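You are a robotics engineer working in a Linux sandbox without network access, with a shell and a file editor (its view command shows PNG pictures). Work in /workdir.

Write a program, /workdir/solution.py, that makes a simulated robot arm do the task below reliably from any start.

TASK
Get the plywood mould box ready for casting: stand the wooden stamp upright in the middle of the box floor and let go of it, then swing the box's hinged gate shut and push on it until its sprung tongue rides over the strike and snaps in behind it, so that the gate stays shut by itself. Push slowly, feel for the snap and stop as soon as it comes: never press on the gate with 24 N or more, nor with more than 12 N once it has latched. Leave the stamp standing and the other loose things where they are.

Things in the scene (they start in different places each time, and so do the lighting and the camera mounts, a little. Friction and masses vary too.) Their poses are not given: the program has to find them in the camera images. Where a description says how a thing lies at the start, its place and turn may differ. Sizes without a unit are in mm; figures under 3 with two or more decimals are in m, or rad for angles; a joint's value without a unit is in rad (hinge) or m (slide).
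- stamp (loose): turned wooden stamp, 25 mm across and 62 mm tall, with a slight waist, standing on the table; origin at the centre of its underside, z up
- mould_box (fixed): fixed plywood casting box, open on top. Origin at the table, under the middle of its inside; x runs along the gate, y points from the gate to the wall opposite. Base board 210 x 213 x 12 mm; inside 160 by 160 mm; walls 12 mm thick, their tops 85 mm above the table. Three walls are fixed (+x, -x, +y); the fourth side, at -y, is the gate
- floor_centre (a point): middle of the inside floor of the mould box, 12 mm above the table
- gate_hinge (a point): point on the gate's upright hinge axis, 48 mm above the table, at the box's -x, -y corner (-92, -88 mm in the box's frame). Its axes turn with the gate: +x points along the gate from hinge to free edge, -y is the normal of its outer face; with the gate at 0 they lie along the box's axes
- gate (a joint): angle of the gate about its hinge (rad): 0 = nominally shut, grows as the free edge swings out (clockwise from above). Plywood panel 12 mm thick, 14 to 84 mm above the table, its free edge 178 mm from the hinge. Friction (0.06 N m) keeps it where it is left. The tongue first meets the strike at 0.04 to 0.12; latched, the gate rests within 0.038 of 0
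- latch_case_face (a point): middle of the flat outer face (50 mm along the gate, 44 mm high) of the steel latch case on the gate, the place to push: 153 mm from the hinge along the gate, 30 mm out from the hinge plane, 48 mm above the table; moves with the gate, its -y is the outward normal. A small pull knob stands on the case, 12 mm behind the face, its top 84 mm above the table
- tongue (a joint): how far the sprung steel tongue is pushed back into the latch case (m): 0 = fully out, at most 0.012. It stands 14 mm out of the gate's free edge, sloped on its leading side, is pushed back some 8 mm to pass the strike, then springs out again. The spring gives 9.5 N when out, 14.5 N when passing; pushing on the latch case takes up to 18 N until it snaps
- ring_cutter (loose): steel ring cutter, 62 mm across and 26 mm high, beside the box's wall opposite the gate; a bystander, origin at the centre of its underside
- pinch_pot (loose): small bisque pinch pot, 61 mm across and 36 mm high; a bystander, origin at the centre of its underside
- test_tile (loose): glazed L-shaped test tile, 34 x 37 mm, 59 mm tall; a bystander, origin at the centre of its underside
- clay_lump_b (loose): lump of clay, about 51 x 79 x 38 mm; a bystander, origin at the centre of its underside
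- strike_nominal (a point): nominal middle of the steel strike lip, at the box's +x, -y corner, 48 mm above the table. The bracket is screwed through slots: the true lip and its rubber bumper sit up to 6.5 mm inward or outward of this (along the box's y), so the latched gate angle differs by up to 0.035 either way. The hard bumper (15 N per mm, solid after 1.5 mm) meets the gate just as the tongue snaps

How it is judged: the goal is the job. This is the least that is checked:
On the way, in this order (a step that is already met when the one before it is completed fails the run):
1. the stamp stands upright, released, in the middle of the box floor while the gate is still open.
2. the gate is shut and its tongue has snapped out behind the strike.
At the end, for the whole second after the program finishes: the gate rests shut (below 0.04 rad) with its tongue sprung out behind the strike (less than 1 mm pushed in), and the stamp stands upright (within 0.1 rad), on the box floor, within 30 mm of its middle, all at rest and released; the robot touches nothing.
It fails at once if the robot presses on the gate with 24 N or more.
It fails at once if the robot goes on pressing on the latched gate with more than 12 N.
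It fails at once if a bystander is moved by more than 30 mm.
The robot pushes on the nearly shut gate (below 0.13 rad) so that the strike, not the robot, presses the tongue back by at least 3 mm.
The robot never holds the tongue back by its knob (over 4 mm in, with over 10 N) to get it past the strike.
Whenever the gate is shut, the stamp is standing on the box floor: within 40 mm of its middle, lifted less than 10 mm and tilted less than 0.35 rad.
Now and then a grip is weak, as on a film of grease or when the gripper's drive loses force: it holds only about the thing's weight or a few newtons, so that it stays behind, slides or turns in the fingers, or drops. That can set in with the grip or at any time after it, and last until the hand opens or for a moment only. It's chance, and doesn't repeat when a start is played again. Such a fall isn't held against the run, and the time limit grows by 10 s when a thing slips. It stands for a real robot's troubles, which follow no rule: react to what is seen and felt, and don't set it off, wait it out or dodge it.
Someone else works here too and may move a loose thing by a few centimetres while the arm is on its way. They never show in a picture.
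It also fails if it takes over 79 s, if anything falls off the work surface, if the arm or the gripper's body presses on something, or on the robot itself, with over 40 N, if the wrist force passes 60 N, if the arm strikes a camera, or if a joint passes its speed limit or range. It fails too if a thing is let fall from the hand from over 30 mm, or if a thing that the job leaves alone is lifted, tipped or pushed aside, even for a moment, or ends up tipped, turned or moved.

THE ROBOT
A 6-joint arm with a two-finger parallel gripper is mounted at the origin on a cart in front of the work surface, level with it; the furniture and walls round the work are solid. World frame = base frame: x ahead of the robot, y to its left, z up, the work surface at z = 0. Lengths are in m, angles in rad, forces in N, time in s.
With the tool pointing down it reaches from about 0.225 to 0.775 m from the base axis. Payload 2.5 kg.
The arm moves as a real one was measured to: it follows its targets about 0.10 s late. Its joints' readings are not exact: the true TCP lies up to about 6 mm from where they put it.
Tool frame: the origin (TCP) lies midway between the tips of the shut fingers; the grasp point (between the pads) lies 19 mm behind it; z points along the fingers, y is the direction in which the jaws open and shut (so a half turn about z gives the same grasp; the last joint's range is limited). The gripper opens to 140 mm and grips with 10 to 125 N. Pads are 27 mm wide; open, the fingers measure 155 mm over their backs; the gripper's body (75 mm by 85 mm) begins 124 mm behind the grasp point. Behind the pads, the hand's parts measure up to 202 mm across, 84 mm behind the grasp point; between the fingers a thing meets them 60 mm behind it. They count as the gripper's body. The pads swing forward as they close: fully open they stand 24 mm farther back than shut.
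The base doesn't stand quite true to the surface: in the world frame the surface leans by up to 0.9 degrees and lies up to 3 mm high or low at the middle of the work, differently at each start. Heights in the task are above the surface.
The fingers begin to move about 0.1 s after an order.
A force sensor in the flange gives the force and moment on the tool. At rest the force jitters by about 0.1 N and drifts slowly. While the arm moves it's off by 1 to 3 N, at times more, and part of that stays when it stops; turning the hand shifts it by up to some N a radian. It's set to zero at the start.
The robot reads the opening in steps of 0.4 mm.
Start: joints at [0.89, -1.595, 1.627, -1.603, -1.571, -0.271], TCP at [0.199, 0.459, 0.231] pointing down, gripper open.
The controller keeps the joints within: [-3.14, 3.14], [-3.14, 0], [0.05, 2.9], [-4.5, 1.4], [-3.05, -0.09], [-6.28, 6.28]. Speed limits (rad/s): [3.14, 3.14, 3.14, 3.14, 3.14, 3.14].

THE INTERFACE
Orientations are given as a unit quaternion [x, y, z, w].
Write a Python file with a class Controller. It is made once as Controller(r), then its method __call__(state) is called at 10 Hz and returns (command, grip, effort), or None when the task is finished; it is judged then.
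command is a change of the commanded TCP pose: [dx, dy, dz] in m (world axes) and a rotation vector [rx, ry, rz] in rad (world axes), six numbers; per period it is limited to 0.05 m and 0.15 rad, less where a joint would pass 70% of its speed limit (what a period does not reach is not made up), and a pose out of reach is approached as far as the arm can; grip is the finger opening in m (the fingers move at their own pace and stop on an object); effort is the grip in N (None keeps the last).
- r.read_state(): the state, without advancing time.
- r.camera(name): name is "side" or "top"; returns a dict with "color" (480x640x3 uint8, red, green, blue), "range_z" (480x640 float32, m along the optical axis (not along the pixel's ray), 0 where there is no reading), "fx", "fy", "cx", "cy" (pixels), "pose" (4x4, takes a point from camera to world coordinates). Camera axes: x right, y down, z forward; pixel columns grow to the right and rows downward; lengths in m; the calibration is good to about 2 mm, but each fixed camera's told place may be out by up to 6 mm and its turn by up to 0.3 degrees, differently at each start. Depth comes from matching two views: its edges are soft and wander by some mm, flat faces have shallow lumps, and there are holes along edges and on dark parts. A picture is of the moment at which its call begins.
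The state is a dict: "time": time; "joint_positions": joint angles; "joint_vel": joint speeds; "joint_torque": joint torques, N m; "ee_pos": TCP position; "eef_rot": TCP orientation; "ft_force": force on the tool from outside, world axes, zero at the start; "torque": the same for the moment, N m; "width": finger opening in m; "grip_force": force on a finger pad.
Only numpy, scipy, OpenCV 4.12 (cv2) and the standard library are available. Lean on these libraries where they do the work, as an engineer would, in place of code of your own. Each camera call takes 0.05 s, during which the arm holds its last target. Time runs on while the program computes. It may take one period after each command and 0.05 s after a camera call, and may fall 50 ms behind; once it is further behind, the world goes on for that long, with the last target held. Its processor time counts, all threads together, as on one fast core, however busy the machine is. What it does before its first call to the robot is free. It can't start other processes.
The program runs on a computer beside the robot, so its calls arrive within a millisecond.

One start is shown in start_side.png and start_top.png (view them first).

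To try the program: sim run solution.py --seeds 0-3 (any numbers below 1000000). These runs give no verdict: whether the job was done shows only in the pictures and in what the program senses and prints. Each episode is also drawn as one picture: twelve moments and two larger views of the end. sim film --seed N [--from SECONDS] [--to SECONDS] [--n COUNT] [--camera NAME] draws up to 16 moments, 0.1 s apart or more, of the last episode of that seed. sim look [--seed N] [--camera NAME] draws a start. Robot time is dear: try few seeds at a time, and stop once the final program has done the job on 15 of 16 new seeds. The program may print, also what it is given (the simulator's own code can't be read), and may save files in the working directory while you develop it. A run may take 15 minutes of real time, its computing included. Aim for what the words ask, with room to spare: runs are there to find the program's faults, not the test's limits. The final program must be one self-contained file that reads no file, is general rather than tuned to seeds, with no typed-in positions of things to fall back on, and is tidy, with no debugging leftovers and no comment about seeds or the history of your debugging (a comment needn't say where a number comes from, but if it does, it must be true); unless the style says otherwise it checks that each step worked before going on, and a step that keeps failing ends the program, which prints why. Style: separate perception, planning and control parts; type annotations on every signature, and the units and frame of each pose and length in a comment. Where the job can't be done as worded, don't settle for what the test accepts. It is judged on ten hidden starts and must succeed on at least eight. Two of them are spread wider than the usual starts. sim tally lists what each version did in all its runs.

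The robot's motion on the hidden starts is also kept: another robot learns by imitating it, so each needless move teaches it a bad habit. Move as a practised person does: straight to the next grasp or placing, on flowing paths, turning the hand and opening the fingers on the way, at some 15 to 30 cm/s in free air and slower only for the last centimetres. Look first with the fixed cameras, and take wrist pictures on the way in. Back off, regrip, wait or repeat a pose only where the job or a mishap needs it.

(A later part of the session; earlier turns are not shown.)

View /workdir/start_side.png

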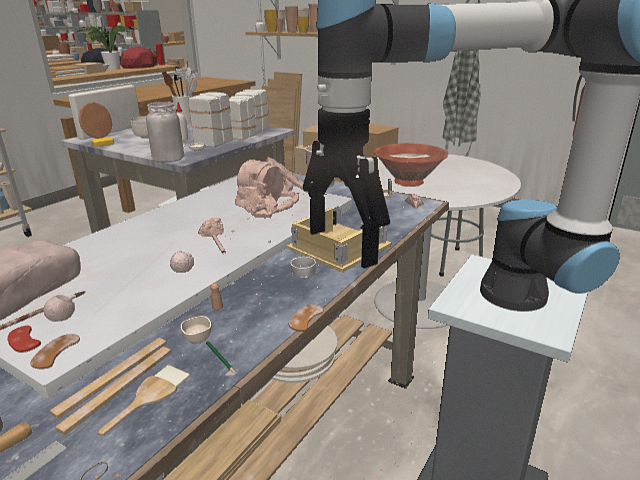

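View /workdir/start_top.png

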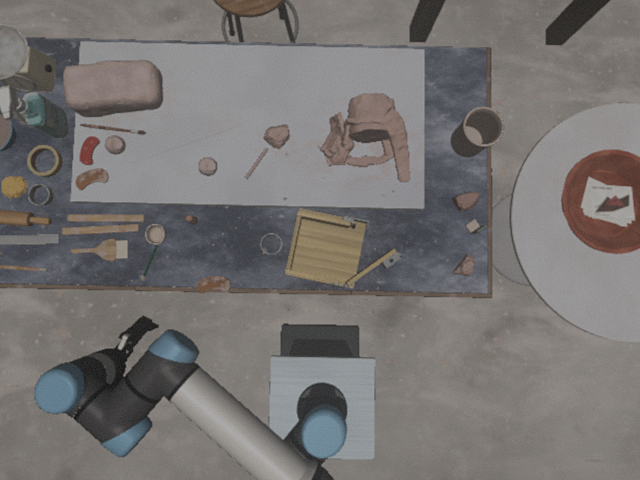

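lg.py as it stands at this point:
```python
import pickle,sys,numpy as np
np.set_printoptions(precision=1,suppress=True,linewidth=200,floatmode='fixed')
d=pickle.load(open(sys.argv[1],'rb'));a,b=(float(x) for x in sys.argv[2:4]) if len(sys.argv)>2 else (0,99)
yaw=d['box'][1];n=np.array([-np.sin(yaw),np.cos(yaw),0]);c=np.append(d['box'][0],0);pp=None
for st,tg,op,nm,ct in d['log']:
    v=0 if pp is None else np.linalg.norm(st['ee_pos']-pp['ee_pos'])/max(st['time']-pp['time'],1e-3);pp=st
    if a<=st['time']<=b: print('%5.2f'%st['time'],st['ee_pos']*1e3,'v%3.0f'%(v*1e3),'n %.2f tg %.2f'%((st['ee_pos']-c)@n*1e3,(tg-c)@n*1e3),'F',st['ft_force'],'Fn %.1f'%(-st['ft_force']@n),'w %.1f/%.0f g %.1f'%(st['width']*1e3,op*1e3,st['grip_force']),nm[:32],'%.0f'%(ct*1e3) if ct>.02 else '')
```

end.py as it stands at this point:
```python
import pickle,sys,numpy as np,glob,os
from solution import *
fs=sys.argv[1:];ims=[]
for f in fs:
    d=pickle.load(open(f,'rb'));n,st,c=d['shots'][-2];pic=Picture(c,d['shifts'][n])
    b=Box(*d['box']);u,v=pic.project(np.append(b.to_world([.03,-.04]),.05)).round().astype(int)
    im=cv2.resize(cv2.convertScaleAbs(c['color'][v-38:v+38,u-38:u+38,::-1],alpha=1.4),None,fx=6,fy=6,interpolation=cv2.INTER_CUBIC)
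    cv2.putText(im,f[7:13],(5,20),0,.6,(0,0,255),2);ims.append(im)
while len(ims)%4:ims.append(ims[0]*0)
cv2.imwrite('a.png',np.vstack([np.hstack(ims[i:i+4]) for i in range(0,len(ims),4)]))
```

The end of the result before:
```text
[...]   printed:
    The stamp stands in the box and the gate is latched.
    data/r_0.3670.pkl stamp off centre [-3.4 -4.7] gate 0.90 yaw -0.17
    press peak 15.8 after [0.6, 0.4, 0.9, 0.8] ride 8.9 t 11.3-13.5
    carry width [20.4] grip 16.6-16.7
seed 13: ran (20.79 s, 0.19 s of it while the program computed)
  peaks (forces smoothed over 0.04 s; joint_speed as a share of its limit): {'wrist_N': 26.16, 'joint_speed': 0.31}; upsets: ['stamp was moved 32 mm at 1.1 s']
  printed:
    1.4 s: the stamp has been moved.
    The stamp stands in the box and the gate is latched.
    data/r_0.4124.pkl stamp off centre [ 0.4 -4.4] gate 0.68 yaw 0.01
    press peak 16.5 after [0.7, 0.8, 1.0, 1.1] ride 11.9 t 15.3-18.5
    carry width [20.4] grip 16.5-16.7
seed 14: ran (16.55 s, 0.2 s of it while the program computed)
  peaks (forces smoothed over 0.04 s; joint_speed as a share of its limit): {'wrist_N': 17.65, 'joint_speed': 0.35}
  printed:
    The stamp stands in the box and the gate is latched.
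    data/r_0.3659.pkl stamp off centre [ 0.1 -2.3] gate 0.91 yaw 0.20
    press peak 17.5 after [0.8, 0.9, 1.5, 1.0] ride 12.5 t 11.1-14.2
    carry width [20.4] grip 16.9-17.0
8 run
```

```bash
cd /workdir; python3 lg.py data/r_0.4124.pkl 6 13 | cut -c1-150 | awk 'NR%2'; python3 lg.py data/r_0.3686.pkl 8 16 | cut -c1-150; python3 end.py $(ls -t data/r_*|head -8)
```

View /workdir/a.png

```text
 6.09 [460.3 -32.8  40.9] v 20 n 0.03 tg 0.00 F [0.3 0.2 0.2] Fn -0.2 w 20.4/0 g 16.5 _move_stamp/follow/step 
 6.29 [460.3 -32.8  38.7] v 10 n 0.02 tg 0.00 F [-0.1  0.4  1.8] Fn -0.4 w 20.4/0 g 16.7 _move_stamp/follow/step 
 6.49 [460.8 -33.1  38.3] v  2 n -0.26 tg -0.20 F [-7.2  2.2 20.5] Fn -2.3 w 20.4/60 g 19.2 _move_stamp/set_fingers/step 
 6.69 [460.7 -33.0  38.3] v  1 n -0.20 tg -0.20 F [0.4 0.1 0.7] Fn -0.1 w 59.7/60 g 0.0 _move_stamp/follow/step 
 6.89 [460.4 -33.0  42.7] v 37 n -0.12 tg -0.18 F [-0.5  0.1 -1.1] Fn -0.2 w 60.1/60 g 0.0 _move_stamp/follow/step 
 7.09 [460.6 -33.0  65.9] v143 n -0.16 tg -4.62 F [ 0.1 -0.5 -1.7] Fn 0.5 w 60.1/53 g 0.0 _go_to_gate/follow/step 
 7.29 [460.6 -40.4  98.9] v167 n -7.52 tg -40.24 F [-0.1  1.3  0.2] Fn -1.3 w 53.3/40 g 0.0 _go_to_gate/follow/step 
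 7.49 [459.2 -76.8 112.6] v224 n -43.95 tg -93.66 F [0.4 0.4 1.3] Fn -0.4 w 40.1/27 g 0.0 _go_to_gate/follow/step 
 7.69 [ 456.6 -129.4  112.9] v267 n -96.53 tg -147.09 F [ 0.4  0.3 -0.0] Fn -0.3 w 26.8/13 g 0.0 _go_to_gate/follow/step 
 7.89 [ 454.2 -182.9  112.7] v268 n -149.97 tg -200.52 F [0.7 0.2 0.1] Fn -0.1 w 13.2/0 g 0.0 _go_to_gate/follow/step 
 8.14 [ 451.5 -238.0  112.3] v189 n -204.97 tg -236.14 F [0.8 0.5 0.2] Fn -0.5 w 0.0/0 g 0.0 _look_for_stamp/come_to_rest/ste 
 8.34 [ 450.0 -268.3  112.2] v122 n -235.29 tg -240.59 F [ 0.3 -1.3 -0.3] Fn 1.3 w 0.0/0 g 0.0 _look_for_stamp/come_to_rest/ste 
 8.64 [ 449.4 -272.5  112.3] v  3 n -239.51 tg -224.24 F [ 1.2 -1.4  0.2] Fn 1.4 w 0.0/0 g 0.0 _look_for_stamp/step 
 8.84 [ 442.9 -253.8  115.3] v141 n -220.64 tg -179.28 F [ 0.6 -2.8  0.1] Fn 2.8 w 0.0/0 g 0.0 _look_for_stamp/step 
 9.09 [ 427.6 -208.4  123.0] v179 n -175.08 tg -146.58 F [ 0.6 -3.1 -0.2] Fn 3.1 w 0.0/0 g 0.0 _look_for_stamp/come_to_rest/ste 
 9.29 [ 418.2 -180.9  127.4] v118 n -147.39 tg -142.49 F [-0.3 -0.8  0.0] Fn 0.8 w 0.0/0 g 0.0 _look_for_stamp/come_to_rest/ste 
 9.54 [ 416.0 -174.9  128.2] v 13 n -141.43 tg -126.15 F [ 0.7 -2.5 -0.2] Fn 2.5 w 0.0/0 g 0.0 _look_for_stamp/step 
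 9.74 [ 409.6 -156.1  131.2] v141 n -122.52 tg -81.19 F [ 0.7 -2.1  0.7] Fn 2.1 w 0.0/0 g 0.0 _look_for_stamp/step 
 9.99 [ 393.9 -109.7  138.9] v187 n -75.87 tg -32.14 F [ 0.6 -2.4 -0.3] Fn 2.4 w 0.0/0 g 0.0 _look_for_stamp/step 
10.19 [378.2 -63.2 146.5] v259 n -29.23 tg 16.91 F [ 0.5 -0.7  0.2] Fn 0.7 w 0.0/0 g 0.0 _look_for_stamp/step 
10.44 [360.6 -12.0 154.8] v192 n 22.25 tg 65.95 F [ 1.1 -2.4 -0.1] Fn 2.4 w 0.0/0 g 0.0 _look_for_stamp/step 
10.64 [344.8  34.4 162.3] v258 n 68.85 tg 115.00 F [ 0.6 -1.9  0.5] Fn 1.9 w 0.0/0 g 0.0 _look_for_stamp/step 
10.89 [327.8  83.5 170.3] v177 n 118.18 tg 131.35 F [ 0.2 -1.6 -0.2] Fn 1.6 w 0.0/0 g 0.0 _go_to_gate/follow/step 
11.09 [324.8  92.2 171.7] v 23 n 126.98 tg 90.48 F [-0.8  1.9  0.7] Fn -2.0 w 0.0/0 g 0.0 _go_to_gate/follow/step 
11.29 [338.4  53.3 165.4] v247 n 87.89 tg 41.43 F [1.0 0.8 0.8] Fn -0.8 w 0.0/0 g 0.0 _go_to_gate/follow/step 
11.49 [355.0   4.6 157.5] v261 n 38.94 tg -7.62 F [ 0.0  0.3 -0.6] Fn -0.3 w 0.0/0 g 0.0 _go_to_gate/follow/step 
11.69 [371.7 -44.2 149.6] v261 n -10.11 tg -56.66 F [ 0.2 -1.3 -0.0] Fn 1.3 w 0.0/0 g 0.0 _go_to_gate/follow/step 
11.89 [388.4 -93.1 141.7] v261 n -59.17 tg -105.71 F [ 0.8 -0.9 -0.4] Fn 0.9 w 0.0/0 g 0.0 _go_to_gate/follow/step 
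12.09 [ 405.0 -141.9  133.8] v261 n -108.23 tg -154.76 F [-0.2 -0.8 -0.1] Fn 0.8 w 0.0/0 g 0.0 _go_to_gate/follow/step 
12.29 [ 421.7 -190.7  125.9] v261 n -157.30 tg -203.80 F [-0.4 -0.7  0.7] Fn 0.7 w 0.0/0 g 0.0 _go_to_gate/follow/step 
12.49 [ 438.0 -238.6  117.4] v252 n -205.43 tg -236.50 F [ 1.3 -0.9  0.8] Fn 0.9 w 0.0/0 g 0.0 _shut_gate/follow/step 
12.69 [ 448.2 -268.9   98.5] v167 n -235.86 tg -240.54 F [ 0.5 -2.1  1.5] Fn 2.1 w 0.0/0 g 0.0 _shut_gate/follow/step 
12.89 [ 450.0 -273.5   66.2] v169 n -240.45 tg -238.91 F [ 0.7 -1.2  0.3] Fn 1.2 w 0.0/0 g 0.0 _shut_gate/follow/step 
 8.01 [ 395.5 -140.3  112.1] v251 n -164.64 tg -211.63 F [0.1 0.7 0.1] Fn -0.7 w 12.1/0 g 0.0 _go_to_gate/follow/step 
 8.11 [ 386.9 -163.8  112.1] v250 n -189.51 tg -232.39 F [ 0.6  0.6 -0.1] Fn -0.7 w 6.0/0 g 0.0 _shut_gate/follow/step 37
 8.26 [ 377.6 -188.8  111.4] v178 n -215.93 tg -244.84 F [1.0 1.0 0.5] Fn -1.2 w 0.0/0 g 0.0 _shut_gate/follow/step 
 8.36 [ 371.9 -204.8  107.3] v175 n -232.85 tg -248.99 F [-0.0 -1.3  0.7] Fn 1.3 w 0.0/0 g 0.0 _shut_gate/follow/step 
 8.46 [ 368.0 -215.6   97.6] v150 n -244.25 tg -248.94 F [ 0.4 -0.6  1.0] Fn 0.5 w 0.0/0 g 0.0 _shut_gate/follow/step 
 8.56 [ 366.5 -219.6   82.6] v156 n -248.53 tg -248.56 F [ 0.5 -1.2  1.1] Fn 1.0 w 0.0/0 g 0.0 _shut_gate/follow/step 
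 8.66 [ 366.4 -220.0   65.6] v170 n -248.93 tg -247.41 F [0.9 0.1 1.3] Fn -0.3 w 0.0/0 g 0.0 _shut_gate/follow/step 
 8.76 [ 367.2 -219.6   50.4] v152 n -248.31 tg -245.28 F [ 0.1 -0.0  0.1] Fn -0.0 w 0.0/0 g 0.0 _shut_gate/follow/step 
 8.86 [ 369.4 -218.7   39.6] v111 n -246.94 tg -242.40 F [ 0.7 -0.6  0.7] Fn 0.4 w 0.0/0 g 0.0 _shut_gate/follow/step 
 8.96 [ 373.3 -217.4   33.8] v 71 n -244.77 tg -239.23 F [-0.6 -0.6 -0.0] Fn 0.7 w 0.0/0 g 0.0 _shut_gate/follow/step 
 9.06 [ 378.4 -215.7   31.8] v 58 n -241.98 tg -236.03 F [ 0.0 -0.5  0.3] Fn 0.5 w 0.0/0 g 0.0 _shut_gate/follow/step 
 9.16 [ 384.0 -213.9   31.4] v 60 n -238.89 tg -232.44 F [ 0.3 -0.8  0.0] Fn 0.7 w 0.0/0 g 0.0 _shut_gate/follow/step 
 9.26 [ 389.9 -211.9   31.4] v 62 n -235.61 tg -227.28 F [ 0.1 -0.2  0.0] Fn 0.2 w 0.0/0 g 0.0 _shut_gate/follow/step 
 9.36 [ 396.4 -209.4   31.4] v 69 n -231.74 tg -219.58 F [ 0.1 -0.3 -0.2] Fn 0.2 w -0.0/0 g 0.0 _shut_gate/follow/step 
 9.46 [ 404.6 -205.7   31.5] v 91 n -226.19 tg -209.42 F [-0.3 -0.9 -0.1] Fn 1.0 w -0.0/0 g 0.3 _shut_gate/follow/step 
 9.56 [ 415.0 -200.0   31.6] v118 n -218.32 tg -197.70 F [-0.2 -1.8 -0.3] Fn 1.9 w -0.0/0 g 0.3 _shut_gate/follow/step 
 9.66 [ 426.6 -192.3   31.6] v140 n -208.12 tg -185.16 F [ 0.9 -1.7 -0.2] Fn 1.4 w -0.0/0 g 0.3 _shut_gate/follow/step 
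 9.76 [ 438.3 -183.0   31.6] v149 n -196.43 tg -173.26 F [ 0.1 -0.8  0.0] Fn 0.8 w 0.0/0 g 0.3 _shut_gate/follow/step 
 9.86 [ 448.9 -172.9   31.6] v147 n -184.14 tg -163.60 F [-0.0 -1.1  1.1] Fn 1.1 w 0.0/0 g 0.2 _shut_gate/follow/step 
 9.96 [ 457.8 -163.2   31.6] v131 n -172.67 tg -157.17 F [ 0.5 -0.4  0.7] Fn 0.3 w 0.0/0 g 0.2 _shut_gate/_latch/follow/step 
10.06 [ 464.1 -155.2   31.7] v102 n -163.46 tg -153.49 F [ 0.8 -0.7  1.1] Fn 0.5 w -0.0/0 g 0.1 _shut_gate/_latch/follow/step 
10.16 [ 468.0 -149.8   31.6] v 67 n -157.25 tg -151.22 F [ 0.7 -0.5  0.9] Fn 0.3 w 0.0/0 g 0.1 _shut_gate/_latch/follow/step 
10.26 [ 470.2 -146.4   31.6] v 40 n -153.51 tg -149.63 F [ 0.9 -0.5  0.5] Fn 0.3 w 0.0/0 g 0.2 _shut_gate/_latch/follow/step 
10.36 [ 471.4 -144.4   31.6] v 24 n -151.21 tg -148.04 F [ 0.7 -0.8  0.3] Fn 0.6 w 0.0/0 g 0.2 _shut_gate/_latch/follow/step 
10.46 [ 472.2 -142.8   31.6] v 17 n -149.54 tg -146.45 F [ 0.6 -0.7  0.1] Fn 0.5 w 0.0/0 g 0.2 _shut_gate/_latch/follow/step 
10.56 [ 472.9 -141.4   31.6] v 16 n -147.95 tg -144.85 F [ 0.8 -1.0 -0.0] Fn 0.8 w 0.0/0 g 0.2 _shut_gate/_latch/follow/step 
10.66 [ 473.6 -139.9   31.6] v 16 n -146.35 tg -143.26 F [ 0.5 -1.1  0.2] Fn 0.9 w 0.0/0 g 0.2 _shut_gate/_latch/follow/step 
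10.76 [ 474.3 -138.4   31.6] v 16 n -144.76 tg -141.67 F [ 0.5 -1.1  0.2] Fn 1.0 w 0.0/0 g 0.2 _shut_gate/_latch/follow/step 
10.86 [ 475.0 -137.0   31.6] v 16 n -143.17 tg -140.08 F [ 0.5 -1.3  0.0] Fn 1.2 w 0.0/0 g 0.2 _shut_gate/_latch/follow/step 
10.96 [ 475.7 -135.5   31.6] v 16 n -141.58 tg -138.49 F [ 0.7 -1.2  0.2] Fn 1.0 w 0.0/0 g 0.2 _shut_gate/_latch/follow/step 
11.06 [ 476.4 -134.0   31.6] v 16 n -139.99 tg -136.90 F [ 0.5 -1.4  0.3] Fn 1.3 w 0.0/0 g 0.2 _shut_gate/_latch/follow/step 
11.16 [ 477.1 -132.6   31.6] v 16 n -138.40 tg -135.31 F [ 0.4 -0.9  0.2] Fn 0.7 w 0.0/0 g 0.6 _shut_gate/_latch/follow/step 
11.26 [ 477.6 -131.8   31.6] v  9 n -137.54 tg -134.82 F [-2.9 -8.6  0.1] Fn 9.0 w -0.0/0 g 4.2 _shut_gate/_latch/_press/jump/st 
11.36 [ 477.8 -131.2   31.6] v  6 n -136.95 tg -134.33 F [ -5.3 -11.6   0.5] Fn 12.5 w -0.0/0 g 6.2 _shut_gate/_latch/_press/jump/st 
11.46 [ 478.1 -130.8   31.6] v  5 n -136.45 tg -133.84 F [ -5.3 -11.7   0.4] Fn 12.6 w -0.0/0 g 6.2 _shut_gate/_latch/_press/jump/st 
11.56 [ 478.3 -130.3   31.6] v  5 n -135.97 tg -133.35 F [ -5.4 -12.0   0.2] Fn 12.9 w -0.0/0 g 6.3 _shut_gate/_latch/_press/jump/st 
11.66 [ 478.5 -129.9   31.6] v  5 n -135.50 tg -132.86 F [ -5.3 -12.2   0.0] Fn 13.1 w -0.0/0 g 6.4 _shut_gate/_latch/_press/jump/st 
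11.76 [ 478.7 -129.5   31.6] v  5 n -135.05 tg -132.38 F [ -5.2 -12.4   0.4] Fn 13.3 w -0.0/0 g 6.5 _shut_gate/_latch/_press/jump/st 
11.86 [ 478.9 -129.1   31.6] v  5 n -134.59 tg -131.89 F [ -5.8 -12.6   0.3] Fn 13.5 w -0.0/0 g 6.6 _shut_gate/_latch/_press/jump/st 
11.96 [ 479.1 -128.7   31.6] v  5 n -134.15 tg -131.40 F [ -5.6 -13.0   0.4] Fn 14.0 w -0.0/0 g 6.8 _shut_gate/_latch/_press/jump/st 
12.06 [ 479.3 -128.2   31.6] v  5 n -133.69 tg -130.91 F [ -5.8 -13.0   0.5] Fn 14.0 w -0.0/0 g 6.9 _shut_gate/_latch/_press/jump/st 
12.16 [ 479.5 -127.8   31.6] v  5 n -133.24 tg -130.42 F [ -5.7 -13.4   0.6] Fn 14.3 w -0.0/0 g 7.0 _shut_gate/_latch/_press/jump/st 
12.26 [ 479.7 -127.4   31.6] v  5 n -132.79 tg -129.93 F [ -5.9 -13.9   0.3] Fn 14.9 w -0.0/0 g 7.2 _shut_gate/_latch/_press/jump/st 
12.36 [ 479.9 -127.0   31.6] v  5 n -132.33 tg -129.68 F [ -6.1 -13.9   0.4] Fn 14.9 w -0.0/0 g 7.3 _shut_gate/_latch/_press/jump/st 
12.46 [ 480.1 -126.6   31.6] v  4 n -131.91 tg -129.44 F [ -6.0 -13.7   0.3] Fn 14.7 w -0.0/0 g 7.3 _shut_gate/_latch/_press/jump/st 
12.56 [ 480.2 -126.3   31.6] v  3 n -131.61 tg -129.19 F [ -6.0 -13.7   0.2] Fn 14.7 w -0.0/0 g 7.2 _shut_gate/_latch/_press/jump/st 
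12.66 [ 480.3 -126.1   31.6] v  3 n -131.36 tg -128.95 F [ -6.2 -13.5  -0.1] Fn 14.6 w -0.0/0 g 7.2 _shut_gate/_latch/_press/jump/st 
12.76 [ 480.4 -125.9   31.6] v  2 n -131.15 tg -128.70 F [ -6.1 -14.2  -0.1] Fn 15.3 w -0.0/0 g 7.3 _shut_gate/_latch/_press/jump/st 
12.86 [ 480.5 -125.7   31.6] v  2 n -130.90 tg -128.46 F [ -6.2 -13.6   0.2] Fn 14.7 w -0.0/0 g 7.2 _shut_gate/_latch/_press/jump/st 
12.96 [ 480.6 -125.4   31.6] v  2 n -130.67 tg -128.21 F [ -6.0 -13.9   0.0] Fn 14.9 w -0.0/0 g 7.3 _shut_gate/_latch/_press/jump/st 
13.06 [ 480.7 -125.2   31.6] v  3 n -130.42 tg -127.97 F [ -6.1 -13.8  -0.0] Fn 14.8 w -0.0/0 g 7.4 _shut_gate/_latch/_press/jump/st 
13.16 [ 480.8 -125.0   31.6] v  2 n -130.20 tg -127.72 F [ -6.4 -14.1  -0.0] Fn 15.2 w -0.0/0 g 7.5 _shut_gate/_latch/_press/jump/st 
13.26 [ 480.9 -124.8   31.6] v  2 n -129.97 tg -127.47 F [ -6.5 -14.3  -0.0] Fn 15.4 w -0.0/0 g 7.6 _shut_gate/_latch/_press/jump/st 
13.36 [ 481.0 -124.6   31.6] v  2 n -129.75 tg -127.23 F [ -6.6 -14.4   0.0] Fn 15.5 w -0.0/0 g 7.6 _shut_gate/_latch/_press/jump/st 
13.46 [ 481.1 -124.4   31.6] v  2 n -129.51 tg -126.98 F [ -6.4 -14.0  -0.1] Fn 15.1 w -0.0/0 g 7.5 _shut_gate/_latch/_press/jump/st 
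13.56 [ 481.2 -124.1   31.6] v  2 n -129.27 tg -126.73 F [ -6.5 -14.5   0.2] Fn 15.6 w -0.0/0 g 7.6 _shut_gate/_latch/_press/jump/st 
13.66 [ 481.3 -123.9   31.6] v  2 n -129.04 tg -126.49 F [ -6.5 -14.8   0.1] Fn 15.9 w -0.0/0 g 7.7 _shut_gate/_latch/_press/jump/st 
13.76 [ 481.4 -123.7   31.6] v  2 n -128.81 tg -126.24 F [ -6.6 -14.8   0.1] Fn 15.9 w -0.0/0 g 7.8 _shut_gate/_latch/_press/jump/st 
13.86 [ 481.5 -123.5   31.6] v  2 n -128.59 tg -126.00 F [ -6.8 -14.8  -0.1] Fn 16.0 w -0.0/0 g 7.9 _shut_gate/_latch/_press/jump/st 
13.96 [ 481.6 -123.3   31.6] v  2 n -128.35 tg -125.75 F [ -6.7 -14.9  -0.1] Fn 16.1 w -0.0/0 g 8.0 _shut_gate/_latch/_press/jump/st 
14.06 [ 481.7 -123.1   31.6] v  2 n -128.11 tg -125.50 F [ -7.2 -15.1   0.2] Fn 16.3 w -0.0/0 g 8.1 _shut_gate/_latch/_press/jump/st 
14.16 [ 481.8 -122.9   31.6] v  2 n -127.89 tg -125.26 F [ -7.2 -15.5   0.1] Fn 16.7 w -0.0/0 g 8.1 _shut_gate/_latch/_press/jump/st 
14.26 [ 481.9 -122.7   31.6] v  2 n -127.68 tg -125.01 F [ -7.0 -15.6   0.3] Fn 16.8 w -0.0/0 g 8.2 _shut_gate/_latch/_press/jump/st 
14.36 [ 482.0 -122.4   31.6] v  2 n -127.44 tg -124.76 F [ -7.1 -15.4   0.3] Fn 16.6 w -0.0/0 g 8.3 _shut_gate/_latch/_press/jump/st 
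14.46 [ 482.1 -122.2   31.6] v  3 n -127.20 tg -124.52 F [ -7.0 -15.9   0.5] Fn 17.1 w -0.0/0 g 8.0 _shut_gate/_latch/_press/jump/st 
14.56 [ 482.9 -120.1   31.5] v 22 n -124.98 tg -126.47 F [-0.7 -3.9  0.5] Fn 3.9 w -0.0/0 g 1.2 _shut_gate/_latch/_press/jump/st 
14.66 [ 482.8 -120.3   31.5] v  2 n -125.14 tg -127.69 F [ 0.6 -0.3  0.3] Fn 0.2 w -0.0/0 g 0.0 _shut_gate/follow/step 
14.76 [ 482.1 -121.6   31.5] v 14 n -126.55 tg -130.97 F [0.4 0.1 0.5] Fn -0.2 w -0.0/0 g 0.0 _shut_gate/follow/step 
14.86 [ 481.2 -123.2   32.0] v 19 n -128.34 tg -135.77 F [0.7 0.9 0.2] Fn -1.0 w -0.0/0 g 0.0 _shut_gate/follow/step 
14.96 [ 479.6 -126.3   34.7] v 44 n -131.71 tg -140.69 F [ 1.4  0.7 -0.1] Fn -1.0 w -0.0/0 g 0.0 _shut_gate/follow/step 
15.06 [ 477.5 -130.5   41.7] v 85 n -136.30 tg -144.86 F [ 0.3  0.4 -0.6] Fn -0.4 w 0.0/0 g 0.0 _shut_gate/follow/step 
15.16 [ 475.5 -134.9   53.7] v129 n -141.03 tg -148.18 F [ 0.3 -0.1 -0.5] Fn 0.1 w -0.0/0 g 0.0 _shut_gate/follow/step 
15.26 [ 473.8 -138.7   68.3] v151 n -145.14 tg -150.18 F [0.2 0.1 0.0] Fn -0.1 w -0.0/0 g 0.0 _shut_gate/follow/step 
15.36 [ 472.6 -141.7   80.8] v130 n -148.30 tg -150.84 F [0.2 0.3 0.5] Fn -0.3 w -0.0/0 g 0.0 _shut_gate/follow/step 
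15.46 [ 471.7 -143.4   88.4] v 78 n -150.14 tg -150.84 F [ 0.0 -0.4  0.2] Fn 0.4 w -0.0/0 g 0.0
```

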